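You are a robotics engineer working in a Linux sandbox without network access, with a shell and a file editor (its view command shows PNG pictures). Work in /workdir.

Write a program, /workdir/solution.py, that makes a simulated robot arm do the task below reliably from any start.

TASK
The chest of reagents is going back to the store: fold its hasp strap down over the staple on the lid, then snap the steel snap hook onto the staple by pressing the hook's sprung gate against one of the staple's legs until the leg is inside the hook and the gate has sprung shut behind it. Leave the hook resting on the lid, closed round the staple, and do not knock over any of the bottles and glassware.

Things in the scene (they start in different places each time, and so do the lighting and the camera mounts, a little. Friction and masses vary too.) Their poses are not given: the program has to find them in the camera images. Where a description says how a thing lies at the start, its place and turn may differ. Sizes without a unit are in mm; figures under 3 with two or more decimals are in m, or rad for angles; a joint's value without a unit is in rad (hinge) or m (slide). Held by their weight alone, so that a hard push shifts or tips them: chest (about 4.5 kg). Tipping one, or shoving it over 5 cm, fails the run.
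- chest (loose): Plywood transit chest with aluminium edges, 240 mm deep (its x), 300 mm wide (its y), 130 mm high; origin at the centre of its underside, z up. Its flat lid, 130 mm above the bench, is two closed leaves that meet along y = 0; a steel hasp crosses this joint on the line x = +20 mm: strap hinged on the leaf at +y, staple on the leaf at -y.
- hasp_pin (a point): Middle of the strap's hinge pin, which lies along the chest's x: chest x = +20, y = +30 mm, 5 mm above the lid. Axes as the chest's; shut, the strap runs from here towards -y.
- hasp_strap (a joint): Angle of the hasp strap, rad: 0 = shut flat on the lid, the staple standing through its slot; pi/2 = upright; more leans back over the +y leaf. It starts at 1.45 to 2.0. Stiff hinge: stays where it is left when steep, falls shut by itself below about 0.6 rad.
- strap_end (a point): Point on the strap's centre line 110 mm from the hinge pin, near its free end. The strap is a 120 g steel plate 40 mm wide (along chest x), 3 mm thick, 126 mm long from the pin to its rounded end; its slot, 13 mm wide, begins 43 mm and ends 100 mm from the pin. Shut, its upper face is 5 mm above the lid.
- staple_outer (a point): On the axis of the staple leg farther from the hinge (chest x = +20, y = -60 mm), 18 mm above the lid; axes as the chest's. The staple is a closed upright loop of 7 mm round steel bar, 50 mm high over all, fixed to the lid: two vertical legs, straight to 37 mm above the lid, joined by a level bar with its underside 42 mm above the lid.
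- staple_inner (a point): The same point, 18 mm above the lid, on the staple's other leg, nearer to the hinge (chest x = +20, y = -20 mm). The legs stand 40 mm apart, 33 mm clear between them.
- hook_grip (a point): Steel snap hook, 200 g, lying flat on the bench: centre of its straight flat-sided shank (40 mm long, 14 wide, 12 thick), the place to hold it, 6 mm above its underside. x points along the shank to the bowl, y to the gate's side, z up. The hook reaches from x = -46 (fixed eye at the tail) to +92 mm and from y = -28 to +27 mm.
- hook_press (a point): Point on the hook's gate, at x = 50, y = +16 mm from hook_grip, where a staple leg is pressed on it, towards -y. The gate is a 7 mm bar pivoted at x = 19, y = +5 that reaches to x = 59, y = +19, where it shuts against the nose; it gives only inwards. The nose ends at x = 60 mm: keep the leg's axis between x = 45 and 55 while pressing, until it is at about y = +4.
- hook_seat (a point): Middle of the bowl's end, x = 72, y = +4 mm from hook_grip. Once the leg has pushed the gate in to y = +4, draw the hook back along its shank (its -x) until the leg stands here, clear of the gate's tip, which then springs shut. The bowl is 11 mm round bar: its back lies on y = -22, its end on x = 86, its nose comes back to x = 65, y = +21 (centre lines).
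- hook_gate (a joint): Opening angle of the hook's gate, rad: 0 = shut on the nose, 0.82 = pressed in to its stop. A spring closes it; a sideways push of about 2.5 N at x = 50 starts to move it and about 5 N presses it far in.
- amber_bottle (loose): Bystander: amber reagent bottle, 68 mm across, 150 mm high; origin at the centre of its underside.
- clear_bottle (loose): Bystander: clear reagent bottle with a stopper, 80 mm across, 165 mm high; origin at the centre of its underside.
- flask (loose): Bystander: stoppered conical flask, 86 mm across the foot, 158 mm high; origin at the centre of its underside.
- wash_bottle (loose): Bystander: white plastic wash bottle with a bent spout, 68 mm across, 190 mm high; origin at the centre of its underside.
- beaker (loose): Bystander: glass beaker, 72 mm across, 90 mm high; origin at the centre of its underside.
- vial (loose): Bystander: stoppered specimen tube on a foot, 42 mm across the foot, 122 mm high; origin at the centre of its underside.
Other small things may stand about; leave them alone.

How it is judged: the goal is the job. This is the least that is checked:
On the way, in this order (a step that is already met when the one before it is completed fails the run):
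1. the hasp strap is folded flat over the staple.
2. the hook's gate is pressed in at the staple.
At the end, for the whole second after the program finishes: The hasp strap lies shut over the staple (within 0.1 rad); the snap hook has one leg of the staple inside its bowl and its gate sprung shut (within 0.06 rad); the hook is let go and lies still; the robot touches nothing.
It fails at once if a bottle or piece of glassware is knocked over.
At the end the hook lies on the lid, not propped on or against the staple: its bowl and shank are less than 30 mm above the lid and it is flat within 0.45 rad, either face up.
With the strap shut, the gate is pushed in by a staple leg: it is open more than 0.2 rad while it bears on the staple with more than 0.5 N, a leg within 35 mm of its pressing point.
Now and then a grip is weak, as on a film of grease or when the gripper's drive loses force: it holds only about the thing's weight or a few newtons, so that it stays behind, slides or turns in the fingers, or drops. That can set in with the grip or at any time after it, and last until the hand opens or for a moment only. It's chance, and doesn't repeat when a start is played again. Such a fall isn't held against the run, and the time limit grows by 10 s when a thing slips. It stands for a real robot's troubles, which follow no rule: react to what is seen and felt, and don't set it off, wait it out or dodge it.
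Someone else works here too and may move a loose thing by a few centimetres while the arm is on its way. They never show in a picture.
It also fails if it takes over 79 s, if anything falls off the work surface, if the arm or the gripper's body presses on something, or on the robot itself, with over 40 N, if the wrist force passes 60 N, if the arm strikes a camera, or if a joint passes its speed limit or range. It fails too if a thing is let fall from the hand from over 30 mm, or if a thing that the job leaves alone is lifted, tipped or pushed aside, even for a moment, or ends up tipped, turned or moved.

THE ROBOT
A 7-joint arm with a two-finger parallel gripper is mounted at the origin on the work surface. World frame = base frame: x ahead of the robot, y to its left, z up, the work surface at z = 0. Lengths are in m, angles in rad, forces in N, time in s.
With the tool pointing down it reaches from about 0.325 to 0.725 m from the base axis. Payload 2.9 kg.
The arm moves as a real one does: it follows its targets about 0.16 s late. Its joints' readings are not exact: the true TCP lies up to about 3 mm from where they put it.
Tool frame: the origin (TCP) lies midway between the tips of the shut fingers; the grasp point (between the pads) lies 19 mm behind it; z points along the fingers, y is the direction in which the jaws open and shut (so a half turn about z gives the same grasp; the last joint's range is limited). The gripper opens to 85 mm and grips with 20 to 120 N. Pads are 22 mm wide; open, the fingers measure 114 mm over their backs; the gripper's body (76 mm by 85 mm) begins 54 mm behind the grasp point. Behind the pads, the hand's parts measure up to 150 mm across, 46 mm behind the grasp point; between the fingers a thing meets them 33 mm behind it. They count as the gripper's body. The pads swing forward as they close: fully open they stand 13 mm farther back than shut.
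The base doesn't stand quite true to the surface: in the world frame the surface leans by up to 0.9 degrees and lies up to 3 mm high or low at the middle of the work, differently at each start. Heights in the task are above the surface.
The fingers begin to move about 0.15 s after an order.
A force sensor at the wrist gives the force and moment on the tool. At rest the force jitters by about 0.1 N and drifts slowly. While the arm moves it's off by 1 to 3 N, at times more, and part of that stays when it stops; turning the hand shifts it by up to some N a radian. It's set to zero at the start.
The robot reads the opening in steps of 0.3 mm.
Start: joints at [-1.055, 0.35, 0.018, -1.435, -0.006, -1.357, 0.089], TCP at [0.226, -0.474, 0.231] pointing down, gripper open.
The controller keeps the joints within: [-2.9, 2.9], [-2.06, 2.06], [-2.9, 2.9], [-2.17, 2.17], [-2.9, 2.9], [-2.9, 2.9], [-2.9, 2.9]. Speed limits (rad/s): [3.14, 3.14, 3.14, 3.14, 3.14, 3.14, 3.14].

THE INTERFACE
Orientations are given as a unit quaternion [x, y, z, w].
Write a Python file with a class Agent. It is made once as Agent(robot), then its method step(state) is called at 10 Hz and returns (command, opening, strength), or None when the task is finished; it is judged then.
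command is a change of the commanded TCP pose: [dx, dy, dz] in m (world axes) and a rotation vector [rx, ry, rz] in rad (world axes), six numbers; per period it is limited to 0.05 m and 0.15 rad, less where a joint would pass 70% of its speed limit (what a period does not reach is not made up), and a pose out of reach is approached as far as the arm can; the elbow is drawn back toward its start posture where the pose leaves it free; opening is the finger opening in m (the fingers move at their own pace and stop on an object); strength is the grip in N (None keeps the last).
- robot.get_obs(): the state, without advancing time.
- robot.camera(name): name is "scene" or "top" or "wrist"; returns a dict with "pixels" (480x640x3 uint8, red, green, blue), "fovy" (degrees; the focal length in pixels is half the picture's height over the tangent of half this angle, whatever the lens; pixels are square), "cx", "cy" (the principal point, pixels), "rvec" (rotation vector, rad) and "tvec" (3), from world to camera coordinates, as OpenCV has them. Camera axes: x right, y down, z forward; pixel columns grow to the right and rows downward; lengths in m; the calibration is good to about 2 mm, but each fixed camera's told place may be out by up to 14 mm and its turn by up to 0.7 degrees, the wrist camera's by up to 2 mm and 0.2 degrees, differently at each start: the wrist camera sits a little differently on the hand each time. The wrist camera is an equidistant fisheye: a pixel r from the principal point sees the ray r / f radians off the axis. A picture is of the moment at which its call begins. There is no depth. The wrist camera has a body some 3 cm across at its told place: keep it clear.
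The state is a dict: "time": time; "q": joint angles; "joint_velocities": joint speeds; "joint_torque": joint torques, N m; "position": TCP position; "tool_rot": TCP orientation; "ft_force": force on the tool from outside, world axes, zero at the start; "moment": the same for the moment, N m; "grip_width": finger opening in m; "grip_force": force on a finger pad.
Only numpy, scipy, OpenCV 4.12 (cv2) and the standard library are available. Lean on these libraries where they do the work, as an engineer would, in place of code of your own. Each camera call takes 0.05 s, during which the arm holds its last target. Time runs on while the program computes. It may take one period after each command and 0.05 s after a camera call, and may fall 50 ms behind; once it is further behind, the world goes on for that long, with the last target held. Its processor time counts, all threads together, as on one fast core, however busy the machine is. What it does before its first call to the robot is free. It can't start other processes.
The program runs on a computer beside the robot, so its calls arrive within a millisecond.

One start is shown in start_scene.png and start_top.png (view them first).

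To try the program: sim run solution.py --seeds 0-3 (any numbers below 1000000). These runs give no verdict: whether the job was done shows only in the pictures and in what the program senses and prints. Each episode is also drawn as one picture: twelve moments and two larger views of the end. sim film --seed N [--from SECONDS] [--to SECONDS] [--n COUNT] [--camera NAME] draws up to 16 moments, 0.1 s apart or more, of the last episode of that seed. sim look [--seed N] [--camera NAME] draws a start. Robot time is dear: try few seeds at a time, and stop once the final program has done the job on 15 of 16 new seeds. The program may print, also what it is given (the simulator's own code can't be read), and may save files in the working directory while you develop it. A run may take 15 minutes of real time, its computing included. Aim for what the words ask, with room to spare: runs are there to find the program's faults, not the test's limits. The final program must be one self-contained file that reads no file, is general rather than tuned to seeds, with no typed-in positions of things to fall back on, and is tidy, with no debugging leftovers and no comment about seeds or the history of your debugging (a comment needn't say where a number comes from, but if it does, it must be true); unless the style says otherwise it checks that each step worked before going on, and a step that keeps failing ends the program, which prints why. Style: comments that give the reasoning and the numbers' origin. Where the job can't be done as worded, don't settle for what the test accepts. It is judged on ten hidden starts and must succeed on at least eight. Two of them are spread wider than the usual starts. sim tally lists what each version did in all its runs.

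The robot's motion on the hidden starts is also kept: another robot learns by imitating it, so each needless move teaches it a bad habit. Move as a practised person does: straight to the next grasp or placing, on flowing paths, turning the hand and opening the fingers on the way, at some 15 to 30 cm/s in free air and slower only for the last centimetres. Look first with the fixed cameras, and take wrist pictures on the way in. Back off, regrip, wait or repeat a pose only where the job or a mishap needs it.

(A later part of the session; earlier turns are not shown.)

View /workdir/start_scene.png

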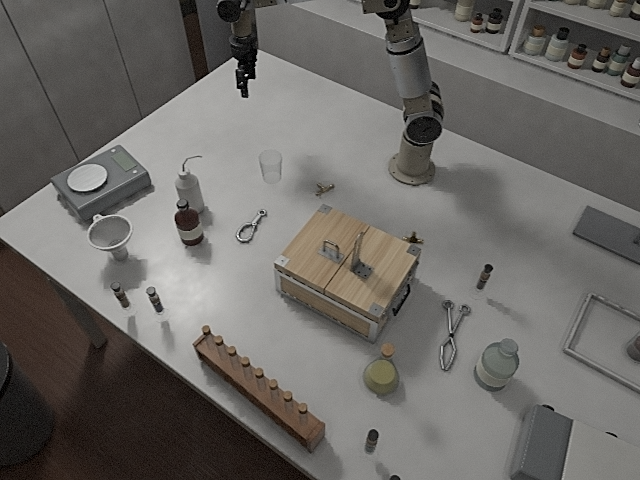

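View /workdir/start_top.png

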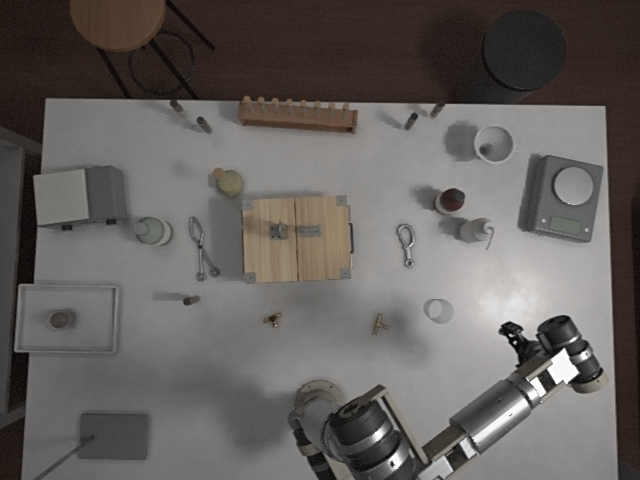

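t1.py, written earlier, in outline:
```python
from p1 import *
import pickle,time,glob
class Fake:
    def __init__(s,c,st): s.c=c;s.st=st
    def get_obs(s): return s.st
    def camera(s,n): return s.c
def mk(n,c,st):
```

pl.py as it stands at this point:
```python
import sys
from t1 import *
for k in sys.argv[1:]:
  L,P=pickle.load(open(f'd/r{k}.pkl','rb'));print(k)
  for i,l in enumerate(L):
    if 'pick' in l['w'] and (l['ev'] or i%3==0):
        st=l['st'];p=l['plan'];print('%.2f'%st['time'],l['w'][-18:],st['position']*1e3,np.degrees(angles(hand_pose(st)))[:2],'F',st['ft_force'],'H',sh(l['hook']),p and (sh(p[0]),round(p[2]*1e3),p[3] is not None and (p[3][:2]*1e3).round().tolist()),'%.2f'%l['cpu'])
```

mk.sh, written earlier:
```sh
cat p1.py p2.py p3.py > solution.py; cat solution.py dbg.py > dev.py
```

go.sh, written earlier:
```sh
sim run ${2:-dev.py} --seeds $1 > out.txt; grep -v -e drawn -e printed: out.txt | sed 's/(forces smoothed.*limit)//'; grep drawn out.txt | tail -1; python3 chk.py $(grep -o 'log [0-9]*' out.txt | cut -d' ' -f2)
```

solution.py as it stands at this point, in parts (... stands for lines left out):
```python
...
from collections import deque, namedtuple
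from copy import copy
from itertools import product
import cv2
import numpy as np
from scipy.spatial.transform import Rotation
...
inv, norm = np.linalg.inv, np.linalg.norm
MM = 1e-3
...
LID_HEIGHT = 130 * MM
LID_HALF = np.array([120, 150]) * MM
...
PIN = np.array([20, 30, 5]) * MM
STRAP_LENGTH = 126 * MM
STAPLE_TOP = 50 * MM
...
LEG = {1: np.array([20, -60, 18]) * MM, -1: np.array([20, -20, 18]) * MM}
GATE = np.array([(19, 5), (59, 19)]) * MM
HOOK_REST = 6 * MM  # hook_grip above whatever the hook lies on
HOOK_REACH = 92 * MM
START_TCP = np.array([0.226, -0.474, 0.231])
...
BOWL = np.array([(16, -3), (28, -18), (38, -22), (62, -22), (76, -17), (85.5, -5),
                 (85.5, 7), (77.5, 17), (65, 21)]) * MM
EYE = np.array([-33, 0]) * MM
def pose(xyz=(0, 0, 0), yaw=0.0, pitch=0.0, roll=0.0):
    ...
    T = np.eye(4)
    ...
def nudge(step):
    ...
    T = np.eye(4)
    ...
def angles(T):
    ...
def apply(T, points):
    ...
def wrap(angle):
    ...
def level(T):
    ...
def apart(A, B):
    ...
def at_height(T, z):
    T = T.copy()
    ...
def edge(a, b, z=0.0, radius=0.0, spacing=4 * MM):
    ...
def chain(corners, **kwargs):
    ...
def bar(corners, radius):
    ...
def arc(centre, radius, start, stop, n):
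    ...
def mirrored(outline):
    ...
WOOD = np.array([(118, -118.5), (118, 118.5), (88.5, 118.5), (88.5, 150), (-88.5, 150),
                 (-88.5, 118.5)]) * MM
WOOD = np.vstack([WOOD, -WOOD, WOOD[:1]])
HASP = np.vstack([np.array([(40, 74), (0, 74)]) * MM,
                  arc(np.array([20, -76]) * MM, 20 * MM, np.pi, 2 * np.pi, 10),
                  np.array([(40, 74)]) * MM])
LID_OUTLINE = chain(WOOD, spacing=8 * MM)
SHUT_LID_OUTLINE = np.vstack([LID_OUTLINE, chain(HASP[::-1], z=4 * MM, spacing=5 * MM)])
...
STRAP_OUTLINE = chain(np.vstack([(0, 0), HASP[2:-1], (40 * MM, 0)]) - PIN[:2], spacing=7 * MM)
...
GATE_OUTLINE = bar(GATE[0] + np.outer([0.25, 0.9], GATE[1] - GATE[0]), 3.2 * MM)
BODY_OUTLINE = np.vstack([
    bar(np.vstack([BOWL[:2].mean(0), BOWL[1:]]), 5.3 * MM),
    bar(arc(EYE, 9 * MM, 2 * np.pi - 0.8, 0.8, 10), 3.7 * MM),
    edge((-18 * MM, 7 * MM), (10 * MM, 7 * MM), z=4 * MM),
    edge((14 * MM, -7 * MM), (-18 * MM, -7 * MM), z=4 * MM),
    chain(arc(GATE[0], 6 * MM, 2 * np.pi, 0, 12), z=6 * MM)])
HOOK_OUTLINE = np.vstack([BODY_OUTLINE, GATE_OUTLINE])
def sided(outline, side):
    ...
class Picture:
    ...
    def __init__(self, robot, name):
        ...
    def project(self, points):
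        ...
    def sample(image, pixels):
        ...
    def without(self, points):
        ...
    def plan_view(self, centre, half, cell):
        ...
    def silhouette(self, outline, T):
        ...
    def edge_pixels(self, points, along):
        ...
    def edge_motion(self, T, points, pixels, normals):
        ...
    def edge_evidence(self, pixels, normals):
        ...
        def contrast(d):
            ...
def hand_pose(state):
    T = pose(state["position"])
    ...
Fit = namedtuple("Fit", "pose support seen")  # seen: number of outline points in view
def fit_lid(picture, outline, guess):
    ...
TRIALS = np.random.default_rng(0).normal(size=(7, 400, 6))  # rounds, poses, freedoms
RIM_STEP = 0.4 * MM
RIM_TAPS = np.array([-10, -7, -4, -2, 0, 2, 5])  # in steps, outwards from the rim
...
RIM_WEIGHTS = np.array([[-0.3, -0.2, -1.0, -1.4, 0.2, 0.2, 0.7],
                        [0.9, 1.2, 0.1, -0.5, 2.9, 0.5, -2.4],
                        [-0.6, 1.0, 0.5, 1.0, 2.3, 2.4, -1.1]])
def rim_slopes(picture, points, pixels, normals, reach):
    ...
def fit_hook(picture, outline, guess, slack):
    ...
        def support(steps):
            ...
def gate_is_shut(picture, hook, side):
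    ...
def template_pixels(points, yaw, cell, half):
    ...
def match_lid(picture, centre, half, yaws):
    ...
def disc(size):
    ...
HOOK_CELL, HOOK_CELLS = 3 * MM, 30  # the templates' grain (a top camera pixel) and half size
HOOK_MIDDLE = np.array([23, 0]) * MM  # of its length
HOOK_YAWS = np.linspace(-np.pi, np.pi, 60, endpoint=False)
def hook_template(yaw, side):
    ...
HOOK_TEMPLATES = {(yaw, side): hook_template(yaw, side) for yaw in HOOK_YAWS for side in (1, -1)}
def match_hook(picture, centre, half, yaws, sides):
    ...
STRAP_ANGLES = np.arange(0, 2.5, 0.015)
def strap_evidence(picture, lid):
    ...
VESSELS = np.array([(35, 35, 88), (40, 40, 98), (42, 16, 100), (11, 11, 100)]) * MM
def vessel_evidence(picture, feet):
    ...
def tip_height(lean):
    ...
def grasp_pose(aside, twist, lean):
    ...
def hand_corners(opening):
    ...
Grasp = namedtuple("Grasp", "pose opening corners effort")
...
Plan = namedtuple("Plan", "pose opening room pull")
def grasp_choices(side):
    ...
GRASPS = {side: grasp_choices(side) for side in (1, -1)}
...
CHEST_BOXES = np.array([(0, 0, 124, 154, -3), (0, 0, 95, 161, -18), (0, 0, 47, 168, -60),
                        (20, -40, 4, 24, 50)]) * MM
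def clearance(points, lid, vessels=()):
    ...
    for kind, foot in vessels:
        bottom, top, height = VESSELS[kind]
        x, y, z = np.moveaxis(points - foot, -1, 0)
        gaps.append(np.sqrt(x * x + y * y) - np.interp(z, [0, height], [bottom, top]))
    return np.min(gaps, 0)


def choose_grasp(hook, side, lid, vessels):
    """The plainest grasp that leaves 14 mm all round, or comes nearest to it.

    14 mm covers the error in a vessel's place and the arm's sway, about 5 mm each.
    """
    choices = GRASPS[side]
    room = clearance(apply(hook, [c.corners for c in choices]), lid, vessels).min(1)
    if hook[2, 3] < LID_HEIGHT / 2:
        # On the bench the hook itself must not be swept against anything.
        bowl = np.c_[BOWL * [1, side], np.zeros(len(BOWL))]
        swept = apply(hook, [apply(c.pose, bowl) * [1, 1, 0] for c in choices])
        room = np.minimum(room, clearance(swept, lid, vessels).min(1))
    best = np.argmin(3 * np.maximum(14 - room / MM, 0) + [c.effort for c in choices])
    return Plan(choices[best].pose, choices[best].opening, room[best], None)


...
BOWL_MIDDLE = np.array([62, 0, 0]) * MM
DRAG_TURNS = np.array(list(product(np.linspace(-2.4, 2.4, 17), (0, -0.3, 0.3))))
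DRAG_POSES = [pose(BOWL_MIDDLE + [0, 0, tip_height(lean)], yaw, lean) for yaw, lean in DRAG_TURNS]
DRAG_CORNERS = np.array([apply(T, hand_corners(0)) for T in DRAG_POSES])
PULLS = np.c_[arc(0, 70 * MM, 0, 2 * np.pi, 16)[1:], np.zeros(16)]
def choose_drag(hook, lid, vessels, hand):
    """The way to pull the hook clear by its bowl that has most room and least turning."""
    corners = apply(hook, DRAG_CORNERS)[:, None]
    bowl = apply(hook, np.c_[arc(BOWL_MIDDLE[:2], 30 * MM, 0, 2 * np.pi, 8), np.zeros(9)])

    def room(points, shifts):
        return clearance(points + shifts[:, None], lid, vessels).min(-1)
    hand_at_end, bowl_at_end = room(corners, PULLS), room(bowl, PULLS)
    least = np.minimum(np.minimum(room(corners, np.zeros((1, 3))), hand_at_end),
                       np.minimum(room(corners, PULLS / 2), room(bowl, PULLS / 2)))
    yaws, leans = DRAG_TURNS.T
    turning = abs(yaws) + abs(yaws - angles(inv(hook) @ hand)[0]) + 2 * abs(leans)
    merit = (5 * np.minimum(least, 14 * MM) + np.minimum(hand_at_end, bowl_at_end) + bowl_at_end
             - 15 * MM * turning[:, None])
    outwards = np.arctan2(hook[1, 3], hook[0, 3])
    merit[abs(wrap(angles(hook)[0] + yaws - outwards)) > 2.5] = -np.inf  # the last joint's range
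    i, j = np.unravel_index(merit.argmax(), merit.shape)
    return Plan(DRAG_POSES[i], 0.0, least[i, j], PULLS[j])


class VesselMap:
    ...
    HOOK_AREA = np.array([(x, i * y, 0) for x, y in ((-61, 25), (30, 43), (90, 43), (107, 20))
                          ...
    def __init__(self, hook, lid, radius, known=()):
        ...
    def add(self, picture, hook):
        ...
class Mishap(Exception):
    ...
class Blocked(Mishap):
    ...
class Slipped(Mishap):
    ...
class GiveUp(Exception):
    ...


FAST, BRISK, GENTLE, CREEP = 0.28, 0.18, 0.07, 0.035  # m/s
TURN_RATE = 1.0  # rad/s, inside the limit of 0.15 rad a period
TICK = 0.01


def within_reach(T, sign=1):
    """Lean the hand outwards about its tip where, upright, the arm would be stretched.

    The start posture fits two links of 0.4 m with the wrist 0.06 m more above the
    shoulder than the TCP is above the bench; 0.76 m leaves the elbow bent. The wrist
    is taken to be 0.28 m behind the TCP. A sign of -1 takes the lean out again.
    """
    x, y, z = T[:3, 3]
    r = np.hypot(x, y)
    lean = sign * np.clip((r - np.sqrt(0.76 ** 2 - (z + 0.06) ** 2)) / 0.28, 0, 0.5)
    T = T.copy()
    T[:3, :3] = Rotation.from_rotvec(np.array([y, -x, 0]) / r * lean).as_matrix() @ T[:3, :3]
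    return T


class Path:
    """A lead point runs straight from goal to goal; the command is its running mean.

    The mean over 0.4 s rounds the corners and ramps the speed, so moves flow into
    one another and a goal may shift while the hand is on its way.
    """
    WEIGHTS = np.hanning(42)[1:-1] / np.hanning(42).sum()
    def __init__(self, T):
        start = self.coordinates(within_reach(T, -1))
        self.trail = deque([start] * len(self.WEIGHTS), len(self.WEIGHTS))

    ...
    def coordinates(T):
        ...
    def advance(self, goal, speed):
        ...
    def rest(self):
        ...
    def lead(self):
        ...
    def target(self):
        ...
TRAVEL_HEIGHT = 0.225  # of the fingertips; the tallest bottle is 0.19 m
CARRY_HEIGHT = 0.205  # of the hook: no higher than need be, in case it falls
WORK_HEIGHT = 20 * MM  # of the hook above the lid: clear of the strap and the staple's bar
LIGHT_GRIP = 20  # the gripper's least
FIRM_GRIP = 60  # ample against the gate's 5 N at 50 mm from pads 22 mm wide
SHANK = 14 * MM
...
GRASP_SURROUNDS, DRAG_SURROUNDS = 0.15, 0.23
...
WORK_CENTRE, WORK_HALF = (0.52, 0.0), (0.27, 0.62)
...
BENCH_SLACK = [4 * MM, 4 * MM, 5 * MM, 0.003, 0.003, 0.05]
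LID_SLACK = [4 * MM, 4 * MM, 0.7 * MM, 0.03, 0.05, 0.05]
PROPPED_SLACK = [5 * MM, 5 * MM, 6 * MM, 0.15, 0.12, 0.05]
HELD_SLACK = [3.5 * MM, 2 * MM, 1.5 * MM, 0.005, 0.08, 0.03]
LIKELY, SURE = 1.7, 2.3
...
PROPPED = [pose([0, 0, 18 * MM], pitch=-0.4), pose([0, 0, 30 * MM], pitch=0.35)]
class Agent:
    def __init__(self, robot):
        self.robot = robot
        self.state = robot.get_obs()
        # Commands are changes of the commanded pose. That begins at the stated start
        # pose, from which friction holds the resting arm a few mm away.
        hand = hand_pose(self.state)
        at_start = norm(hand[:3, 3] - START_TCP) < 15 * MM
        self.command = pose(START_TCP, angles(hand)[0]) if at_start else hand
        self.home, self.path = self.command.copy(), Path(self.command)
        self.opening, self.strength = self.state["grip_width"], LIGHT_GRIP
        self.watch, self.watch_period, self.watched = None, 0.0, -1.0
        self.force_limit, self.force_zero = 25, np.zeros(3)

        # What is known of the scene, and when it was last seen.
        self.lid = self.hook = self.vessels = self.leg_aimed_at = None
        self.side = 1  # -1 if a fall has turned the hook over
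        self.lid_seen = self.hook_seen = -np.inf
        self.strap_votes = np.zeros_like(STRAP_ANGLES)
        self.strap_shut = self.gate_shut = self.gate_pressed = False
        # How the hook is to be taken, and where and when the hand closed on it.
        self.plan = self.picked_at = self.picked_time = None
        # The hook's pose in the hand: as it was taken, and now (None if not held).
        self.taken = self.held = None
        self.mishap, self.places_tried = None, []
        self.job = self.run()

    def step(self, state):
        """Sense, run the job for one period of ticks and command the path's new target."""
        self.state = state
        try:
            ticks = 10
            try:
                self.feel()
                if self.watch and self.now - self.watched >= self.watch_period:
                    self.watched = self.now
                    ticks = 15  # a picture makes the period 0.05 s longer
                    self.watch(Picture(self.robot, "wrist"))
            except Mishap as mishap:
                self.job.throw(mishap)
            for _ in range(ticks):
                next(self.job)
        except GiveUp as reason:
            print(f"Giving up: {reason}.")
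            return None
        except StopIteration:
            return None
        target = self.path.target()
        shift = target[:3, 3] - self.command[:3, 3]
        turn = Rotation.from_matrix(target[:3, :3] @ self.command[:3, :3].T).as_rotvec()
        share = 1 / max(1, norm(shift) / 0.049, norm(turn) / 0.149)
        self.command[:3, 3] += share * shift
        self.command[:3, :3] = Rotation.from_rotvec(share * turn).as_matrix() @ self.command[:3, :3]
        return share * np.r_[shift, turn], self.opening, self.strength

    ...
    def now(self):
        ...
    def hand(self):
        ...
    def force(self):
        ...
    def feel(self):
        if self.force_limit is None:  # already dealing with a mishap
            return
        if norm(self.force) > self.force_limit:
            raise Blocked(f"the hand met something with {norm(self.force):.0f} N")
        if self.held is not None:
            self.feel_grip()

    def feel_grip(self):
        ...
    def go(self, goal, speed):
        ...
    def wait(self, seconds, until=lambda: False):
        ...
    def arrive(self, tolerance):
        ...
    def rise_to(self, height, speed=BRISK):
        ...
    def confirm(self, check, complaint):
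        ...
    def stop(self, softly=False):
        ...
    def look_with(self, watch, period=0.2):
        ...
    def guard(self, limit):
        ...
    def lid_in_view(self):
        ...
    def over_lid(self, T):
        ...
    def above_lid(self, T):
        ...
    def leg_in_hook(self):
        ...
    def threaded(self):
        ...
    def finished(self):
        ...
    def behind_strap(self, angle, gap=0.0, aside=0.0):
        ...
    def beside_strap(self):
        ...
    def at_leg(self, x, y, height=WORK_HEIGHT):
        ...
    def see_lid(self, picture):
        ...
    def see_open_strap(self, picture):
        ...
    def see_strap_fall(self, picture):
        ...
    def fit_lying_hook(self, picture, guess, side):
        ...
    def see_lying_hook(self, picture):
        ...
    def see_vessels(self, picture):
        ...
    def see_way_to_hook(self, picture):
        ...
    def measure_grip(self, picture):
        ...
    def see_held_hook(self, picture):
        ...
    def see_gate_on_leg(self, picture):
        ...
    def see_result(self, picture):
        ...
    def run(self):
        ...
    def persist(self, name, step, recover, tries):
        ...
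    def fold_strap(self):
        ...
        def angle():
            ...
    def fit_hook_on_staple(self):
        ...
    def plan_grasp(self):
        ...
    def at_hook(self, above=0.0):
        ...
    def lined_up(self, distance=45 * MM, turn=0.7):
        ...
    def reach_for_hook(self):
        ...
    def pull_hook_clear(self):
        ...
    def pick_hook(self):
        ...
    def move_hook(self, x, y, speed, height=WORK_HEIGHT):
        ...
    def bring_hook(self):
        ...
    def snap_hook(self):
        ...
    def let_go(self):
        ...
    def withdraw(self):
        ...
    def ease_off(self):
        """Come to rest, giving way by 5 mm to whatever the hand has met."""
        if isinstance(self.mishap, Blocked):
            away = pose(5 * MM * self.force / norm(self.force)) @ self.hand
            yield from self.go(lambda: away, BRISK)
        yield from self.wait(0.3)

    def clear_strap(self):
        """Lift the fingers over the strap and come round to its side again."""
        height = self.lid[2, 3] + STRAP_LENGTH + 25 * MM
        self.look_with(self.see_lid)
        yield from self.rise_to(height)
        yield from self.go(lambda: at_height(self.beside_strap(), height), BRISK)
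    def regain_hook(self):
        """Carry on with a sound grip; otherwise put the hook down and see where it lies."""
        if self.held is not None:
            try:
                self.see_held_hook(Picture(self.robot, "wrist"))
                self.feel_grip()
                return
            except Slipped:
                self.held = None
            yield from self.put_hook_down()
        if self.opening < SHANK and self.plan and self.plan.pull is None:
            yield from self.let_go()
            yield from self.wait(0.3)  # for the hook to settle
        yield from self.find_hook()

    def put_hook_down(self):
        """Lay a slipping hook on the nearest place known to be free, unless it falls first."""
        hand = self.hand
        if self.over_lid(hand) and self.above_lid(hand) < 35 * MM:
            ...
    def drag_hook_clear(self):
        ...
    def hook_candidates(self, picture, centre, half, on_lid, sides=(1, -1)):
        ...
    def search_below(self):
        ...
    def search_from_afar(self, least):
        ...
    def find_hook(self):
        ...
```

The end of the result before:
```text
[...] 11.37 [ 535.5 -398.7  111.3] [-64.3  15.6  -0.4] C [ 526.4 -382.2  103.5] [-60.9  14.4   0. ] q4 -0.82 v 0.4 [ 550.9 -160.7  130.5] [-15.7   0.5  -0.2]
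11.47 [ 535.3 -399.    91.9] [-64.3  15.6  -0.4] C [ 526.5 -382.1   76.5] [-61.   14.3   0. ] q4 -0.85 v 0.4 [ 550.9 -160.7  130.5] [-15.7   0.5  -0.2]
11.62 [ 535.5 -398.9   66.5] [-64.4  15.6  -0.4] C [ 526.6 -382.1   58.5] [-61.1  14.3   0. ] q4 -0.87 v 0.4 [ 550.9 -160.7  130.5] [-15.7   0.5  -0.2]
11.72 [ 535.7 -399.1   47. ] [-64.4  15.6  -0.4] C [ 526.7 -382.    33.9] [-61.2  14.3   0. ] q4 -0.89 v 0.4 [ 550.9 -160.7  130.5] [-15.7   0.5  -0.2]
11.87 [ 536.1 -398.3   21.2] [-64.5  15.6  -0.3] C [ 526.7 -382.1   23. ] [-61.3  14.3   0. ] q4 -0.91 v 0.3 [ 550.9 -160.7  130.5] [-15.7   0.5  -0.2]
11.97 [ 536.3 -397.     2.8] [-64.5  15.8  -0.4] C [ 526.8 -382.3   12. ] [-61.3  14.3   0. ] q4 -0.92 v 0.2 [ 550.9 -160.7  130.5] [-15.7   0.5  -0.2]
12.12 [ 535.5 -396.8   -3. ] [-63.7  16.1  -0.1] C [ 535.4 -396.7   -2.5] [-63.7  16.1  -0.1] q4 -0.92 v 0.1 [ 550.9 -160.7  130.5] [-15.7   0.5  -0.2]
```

```bash
cd /workdir && python3 - <<'E'
from t1 import *
from scipy.optimize import least_squares
H=[];Q=[]
for f in glob.glob('d/r*.pkl'):
    L,P=pickle.load(open(f,'rb'))
    H+=[hand_pose(l['st']) for l in L[::5]];Q+=[l['st']['q'][3] for l in L[::5]]
    C=np.array([l['cmd'][:3,3] for l in L]);dev=[]
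    for i in range(6,len(L)):
        c=C[i-5:i];pts=np.linspace(c[:-1],c[1:],15).reshape(-1,3)
        dev.append(norm(pts-L[i]['st']['position'],axis=1).min()*1e3)
    i=np.argmax(dev);print(f,'%.1f at %.1f'%(dev[i],L[i+6]['st']['time']),L[i+6]['w'][-30:],'q4 %.2f'%max(l['st']['q'][3] for l in L))
H=np.array(H);Q=np.array(Q)
r=least_squares(lambda p:norm(H[:,:3,3]+p[0]*H[:,:3,2]-[0,0,p[1]],axis=1)-np.sqrt(p[2]**2+p[3]**2+2*p[2]*p[3]*np.cos(Q)),[.3,.3,.41,.39])
print(r.x*1e3,np.abs(r.fun).max()*1e3)
E
```

```text
d/r24224.pkl 10.6 at 22.9 n_staple.snap_hook.arrive.wait q4 -1.18
d/r26773.pkl 10.5 at 13.0 n_staple.snap_hook.arrive.wait q4 -1.18
d/r12270.pkl 9.0 at 14.1 snap_hook.arrive.wait q4 -1.27
d/r24850.pkl 10.7 at 11.6 n_staple.snap_hook.arrive.wait q4 -1.14
d/r13062.pkl 8.8 at 18.2 _staple.snap_hook.move_hook.go q4 -0.97
d/r6883.pkl 6.8 at 14.7 n_staple.snap_hook.arrive.wait q4 -1.17
d/r23665.pkl 4.8 at 1.6 fold_strap.go q4 -1.36
d/r21633.pkl 9.8 at 12.1 it_hook_on_staple.pick_hook.go q4 -0.95
d/r33338.pkl 10.6 at 6.8 it_hook_on_staple.pick_hook.go q4 -0.70
d/r24020.pkl 10.4 at 12.7 n_staple.snap_hook.arrive.wait q4 -1.13
d/r6572.pkl 6.5 at 13.2 persist.ease_off.wait q4 -1.24
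d/r30850.pkl 9.5 at 7.0 it_hook_on_staple.pick_hook.go q4 -1.07
d/r872.pkl 9.2 at 20.0 n_staple.snap_hook.arrive.wait q4 -1.43
d/r2638.pkl 9.2 at 13.6 n_staple.snap_hook.arrive.wait q4 -0.98
d/r31457.pkl 11.3 at 13.8 n_staple.snap_hook.arrive.wait q4 -1.15
d/r6034.pkl 10.3 at 18.7 n_staple.snap_hook.arrive.wait q4 -1.43
d/r11024.pkl 8.9 at 21.0 n_staple.snap_hook.arrive.wait q4 -1.42
d/r9596.pkl 11.8 at 18.7 n_staple.snap_hook.arrive.wait q4 -1.24
d/r1638.pkl 11.4 at 6.8 it_hook_on_staple.pick_hook.go q4 -1.02
d/r6452.pkl 10.2 at 7.0 it_hook_on_staple.pick_hook.go q4 -1.05
d/r4883.pkl 8.0 at 19.3 n_staple.snap_hook.arrive.wait q4 -1.01
d/r9407.pkl 9.9 at 16.5 n_staple.snap_hook.arrive.wait q4 -1.05
d/r16374.pkl 7.9 at 6.9 taple.pick_hook.reach_for_hook q4 -1.43
d/r24660.pkl 10.4 at 25.9 n_staple.snap_hook.arrive.wait q4 -1.08
d/r29907.pkl 47.7 at 10.9 taple.pick_hook.reach_for_hook q4 -0.20
d/r17456.pkl 12.0 at 13.8 n_staple.snap_hook.arrive.wait q4 -0.83
d/r18528.pkl 9.5 at 23.7 n_staple.snap_hook.arrive.wait q4 -0.98
d/r12923.pkl 6.7 at 10.1 ersist.regain_hook.let_go.wait q4 -1.27
[306.9 226.2 409.4 409.4] 21.208230353021552
```

```bash
cd /workdir && python3 - <<'E'
from t1 import *
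from scipy.optimize import least_squares
H=[];Q=[]
for f in glob.glob('d/r*.pkl'):
    L,P=pickle.load(open(f,'rb'))
    H+=[hand_pose(l['st']) for l in L];Q+=[l['st']['q'][3] for l in L]
H=np.array(H);Q=np.array(Q)
def D(p):
    w=H[:,:3,3]+p[0]*H[:,:3,2];return np.hypot(np.hypot(w[:,0],w[:,1])-p[2],w[:,2]-p[1])
r=least_squares(lambda p:D(p)-p[3]*np.cos((Q-p[4])/2),[.3,.3,0,.8,0]);print(r.x*1e3,np.abs(r.fun).max()*1e3,r.fun.std()*1e3)
for p in (r.x,[.31,.23,0],[.28,.22,0]):
  d=D(p);print([(a,(d[(Q>a-.05)&(Q<a+.05)].min()*1e3).round().item(),(d[(Q>a-.05)&(Q<a+.05)].max()*1e3).round().item()) for a in (-.2,-.4,-.5,-.6,-.7,-.8,-.9,-1)])
E
```

```text
[ 318.7  196.1 -141.9  947.3 -168.5] 20.720157921577442 7.16458284083541
[(-0.2, 959.0, 963.0), (-0.4, 944.0, 959.0), (-0.5, 930.0, 951.0), (-0.6, 920.0, 928.0), (-0.7, 906.0, 937.0), (-0.8, 890.0, 921.0), (-0.9, 871.0, 905.0), (-1, 846.0, 880.0)]
[(-0.2, 810.0, 813.0), (-0.4, 796.0, 809.0), (-0.5, 780.0, 801.0), (-0.6, 771.0, 781.0), (-0.7, 758.0, 788.0), (-0.8, 742.0, 771.0), (-0.9, 723.0, 756.0), (-1, 699.0, 733.0)]
[(-0.2, 798.0, 801.0), (-0.4, 786.0, 797.0), (-0.5, 768.0, 789.0), (-0.6, 759.0, 772.0), (-0.7, 749.0, 776.0), (-0.8, 730.0, 759.0), (-0.9, 712.0, 745.0), (-1, 689.0, 726.0)]
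```

```bash
cd /workdir && python3 - <<'E'
def rep(f,a,b):
    s=open(f).read(); assert s.count(a)==1,(f,a); open(f,'w').write(s.replace(a,b))
def between(f,a,b,new):
    s=open(f).read(); assert s.count(a)==1,(f,a); i=s.index(a); j=s.index(b,i); open(f,'w').write(s[:i]+new+s[j:])
f='p2.py'
between(f,'def within_reach','class Path','''def within_reach(T):
    """Tilt the hand about its tip, wrist towards the base, where the arm would be stretched."""
    x, y = T[:2, 3] / norm(T[:2, 3])
    T = T.copy()
    T[:3, :3] = Rotation.from_rotvec(np.array([y, -x, 0]) * overreach(T)).as_matrix() @ T[:3, :3]
    return T


''')
rep(f,'''        start = self.coordinates(within_reach(T, -1))
        self.trail = deque([start] *''','''        self.trail = deque([self.coordinates(T)] *''')
rep(f,'def choose_grasp(','''def overreach(hands):
    """The tilt that it takes to bring the wrist of each hand pose within easy reach.

    With the wrist taken as 0.28 m behind the TCP and the shoulder as 0.22 m up, the
    arm is nearly straight at 0.80 m (from logged joint angles); 0.76 m leaves it bent.
    """
    x, y, z = (hands[..., :3, 3] + 0.28 * hands[..., :3, 2]).T
    return np.clip((np.hypot(x, y) - np.sqrt(0.76 ** 2 - (z - 0.22) ** 2)) / 0.28, 0, 0.8)


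def room_lost(hands):
    """How far that tilt moves the hand's body (130 mm up) over the last 50 mm of the way down."""
    return 130 * MM * overreach(pose([0, 0, 50 * MM]) @ hands)


def choose_grasp(''')
rep(f,'''for c in choices]), lid, vessels).min(1)
    if hook''','''for c in choices]), lid, vessels).min(1)
    room -= room_lost(hook @ np.array([c.pose for c in choices]))
    if hook''')
rep(f,'''    yaws, leans = DRAG_TURNS.T
''','''    least -= room_lost(hook @ np.array(DRAG_POSES))[:, None]
    yaws, leans = DRAG_TURNS.T
''')
f='p3.py'
rep(f,'''        self.home, self.path = self.command.copy(), Path(self.command)
''','''        self.home, self.path = self.command.copy(), Path(self.command)
        self.track = deque(maxlen=5)  # the places last commanded
''')
rep(f,'''        return share * np.r_[shift''','''        self.track.append(self.command[:3, 3].copy())
        return share * np.r_[shift''')
rep(f,'''        if self.held is not None:
            self.feel_grip()
''','''        # In sample runs the hand kept within 12 mm of the commanded track.
        if len(self.track) == self.track.maxlen:
            track = np.array(self.track)
            gaps = norm(np.linspace(track[:-1], track[1:], 10) - self.state["position"], axis=-1)
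            if gaps.min() > 18 * MM:
                raise Mishap("the arm has not followed its commands")
        if self.held is not None:
            self.feel_grip()
''')
rep(f,'''        yield from self.wait(0.3)

    def clear_strap''','''        yield from self.wait(0.3)
        yield from self.arrive(8 * MM)
        if norm((self.hand - self.command)[:3, 3]) > 8 * MM and norm(self.force) < 5:
            # The controller drops what it cannot reach, so count on from where the hand is.
            self.command, self.path = self.hand, Path(self.hand)
        self.track.clear()

    def clear_strap''')
E
sh mk.sh; awk 'length>100{print FILENAME": "FNR}' solution.py; sh go.sh 205; sim tally | tail -2;  python3 pl.py $(grep -o 'log [0-9]*' out.txt | cut -d' ' -f2) | awk 'NR%2'
```

```text
seed 205: ran (20.49 s, 0.44 s of it while the program computed)
  peaks : {'wrist_N': 6.53, 'joint_speed': 0.32}; upsets: ['chest was moved 21 mm at 4.0 s']
    8.2 s: no room to grip the hook where it lies; pulling it clear.
    Done: the strap is shut and the hook lies closed round the staple.
    log 29907 cpu max 0.15 grasp [-5.0, 0.0, 0.25, 15.67] side 1 leg [71.  8.] z 8
1 run
seed 205 drawn, picture: /workdir/pics/film_74_205.png
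29907 kind 0 at [  66.6 -157.9] moved [0. 0.] kind 0 at [-31.4 227.2] moved [-1. -1.] kind 1 at [-34.3 231.3] moved [1. 2.] kind 0 at [-150.8 -172.3] moved [-1.  1.] {'fold_': 3, 'pick_': 3, 'bring': 6, 'snap_': 5, 'let_g': 6, 'withd': 2, '': 1}
version 29, dev.py: 1 runs, on seeds 205; peak wrist force 6 N, highest fall 1 mm, largest shift of a thing to be left alone 0 mm
The program as it stands hasn't run.
29907
4.95 .reach_for_hook.go [ 553.1 -205.   206.4] [-16.3   0.4] F [-0.  -0.3  0.9] H [ 505.  -337.6    6. ] [-24.   0.   0.] ('[62.   0.   0.9] [-68.8  17.2  -0. ]', 18, [-27.0, -65.0]) 0.06
5.20 .reach_for_hook.go [ 554.4 -215.6  223.6] [-22.4   1.3] F [0.3 1.3 1.3] H [ 505.  -337.6    6. ] [-24.   0.   0.] ('[62.   0.   0.9] [-68.8  17.2  -0. ]', 18, [-27.0, -65.0]) 0.06
5.66 .reach_for_hook.go [ 554.4 -267.2  226.7] [-45.   6.] F [-0.6 -0.8  0.9] H [ 505.2 -343.1    0.9] [-25.7  -0.   -0. ] ('[62.   0.   0.9] [-51.6  17.2  -0. ]', 16, [-0.0, -70.0]) 0.13
6.08 ook.reach_for_hook [ 556.6 -310.8  228.9] [-61.5  10.5] F [-0.8 -1.2  1.8] H [ 506.  -343.4    1.9] [-26.4  -0.    0. ] ('[62.   0.   0.9] [-51.6  17.2  -0. ]', 18, [-0.0, -70.0]) 0.14
6.48 ook.reach_for_hook [ 556.  -364.6  225. ] [-75.5  13.5] F [-1.2 -1.7  2.3] H [ 506.1 -344.1    3.1] [-26.2   0.    0. ] ('[62.   0.   0.9] [-51.6  17.2  -0. ]', 18, [-0.0, -70.0]) 0.14
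6.89 ook.reach_for_hook [ 563.2 -369.8  181.1] [-78.  16.] F [-0.3 -0.5  2.3] H [ 505.9 -344.1    2.8] [-26.  -0.   0.] ('[62.   0.   0.9] [-51.6  17.2  -0. ]', 18, [-0.0, -70.0]) 0.14
7.24 ook.reach_for_hook [ 564.2 -367.6  128.5] [-78.1  17.2] F [-0.6 -0.4  1.2] H [ 505.8 -343.9    2.6] [-26.2   0.    0. ] ('[62.   0.   0.9] [-51.6  17.2  -0. ]', 18, [-0.0, -70.0]) 0.00
7.59 .reach_for_hook.go [ 566.2 -365.3   64.1] [-77.7  17.3] F [0.4 0.7 0.6] H [ 505.7 -344.6    2.5] [-26.3   0.    0. ] ('[62.   0.   0.9] [-51.6  17.2  -0. ]', 18, [-0.0, -70.0]) 0.02
7.99 r_hook.arrive.wait [ 561.4 -371.7   16.4] [-78.3  17.1] F [-0.3 -0.6  1.5] H [ 505.3 -344.1    1.5] [-26.1   0.    0.1] ('[62.   0.   0.9] [-51.6  17.2  -0. ]', 18, [-0.0, -70.0]) 0.00
8.34 pull_hook_clear.go [ 561.2 -372.2    4.3] [-78.2  17.2] F [ 0.  -0.4  0.7] H [ 505.3 -344.1    1.5] [-26.1   0.    0.1] ('[62.   0.   0.9] [-51.6  17.2  -0. ]', 18, [-0.0, -70.0]) 0.00
8.94 pull_hook_clear.go [ 561.  -396.7    3.1] [-78.2  17.2] F [-0.1 -0.1  1.2] H [ 505.3 -344.1    1.5] [-26.1   0.    0.1] ('[62.   0.   0.9] [-51.6  17.2  -0. ]', 18, [-0.0, -70.0]) 0.00
9.54 k_clear.rise_to.go [ 560.9 -436.6    1.9] [-77.6  14.5] F [-0.2  0.7  3.2] H [ 525.7 -390.4    1.5] [-55.4   0.    0. ] None 0.00
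10.14 .reach_for_hook.go [ 560.4 -443.1  101.2] [-76.9  11.4] F [ 0.   0.5 -0.2] H [ 525.7 -390.4    1.5] [-55.4   0.    0. ] ('[-3.   0.   0.5] [ 0.  14.3  0. ]', 17, False) 0.01
10.49 ook.reach_for_hook [ 557.9 -440.3  190.9] [-75.7   8. ] F [ 0.1 -0.5  1.8] H [ 534.1 -383.9    4.2] [-61.   0.   0.] ('[-3.  -5.   0.5] [ 0.  14.3  0. ]', 16, False) 0.06
10.89 ook.reach_for_hook [ 536.6 -392.2  221.1] [-63.5  11.4] F [1.6 1.1 1.4] H [ 533.7 -382.9    3.2] [-60.7   0.   -0. ] ('[-3.  -5.   0.5] [ 0.  14.3  0. ]', 15, False) 0.00
11.24 ook.reach_for_hook [ 527.4 -386.3  165.1] [-61.5  14. ] F [-0.4 -0.3  0.7] H [ 533.7 -383.9    2.4] [-60.9   0.    0. ] ('[-3.  -5.   0.5] [ 0.  14.3  0. ]', 16, False) 0.08
11.64 .reach_for_hook.go [ 528.3 -384.8   94.9] [-61.2  14. ] F [ 0.1 -0.2  1.2] H [ 534.1 -384.1    2.4] [-61.3   0.    0. ] ('[-3.  -5.   0.5] [ 0.  14.3  0. ]', 16, False) 0.00
11.99 r_hook.arrive.wait [ 528.4 -384.4   35.3] [-61.4  14.2] F [ 0.3 -0.4  0.5] H [ 533.8 -384.2    2.4] [-61.4   0.   -0. ] ('[-3.  -5.   0.5] [ 0.  14.3  0. ]', 16, False) 0.03
12.39 n_staple.pick_hook [ 528.  -383.8    5.8] [-61.6  14.3] F [ 0.2 -0.5  0.2] H [ 533.7 -384.5    2.4] [-61.2  -0.    0. ] ('[-3.  -5.   0.5] [ 0.  14.3  0. ]', 16, False) 0.00
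12.99 n_staple.pick_hook [ 528.  -383.6    3.1] [-61.2  14.4] F [0.3 0.2 0.7] H [ 533.7 -384.5    2.4] [-61.2  -0.    0. ] ('[-3.  -5.   0.5] [ 0.  14.3  0. ]', 16, False) 0.00
```

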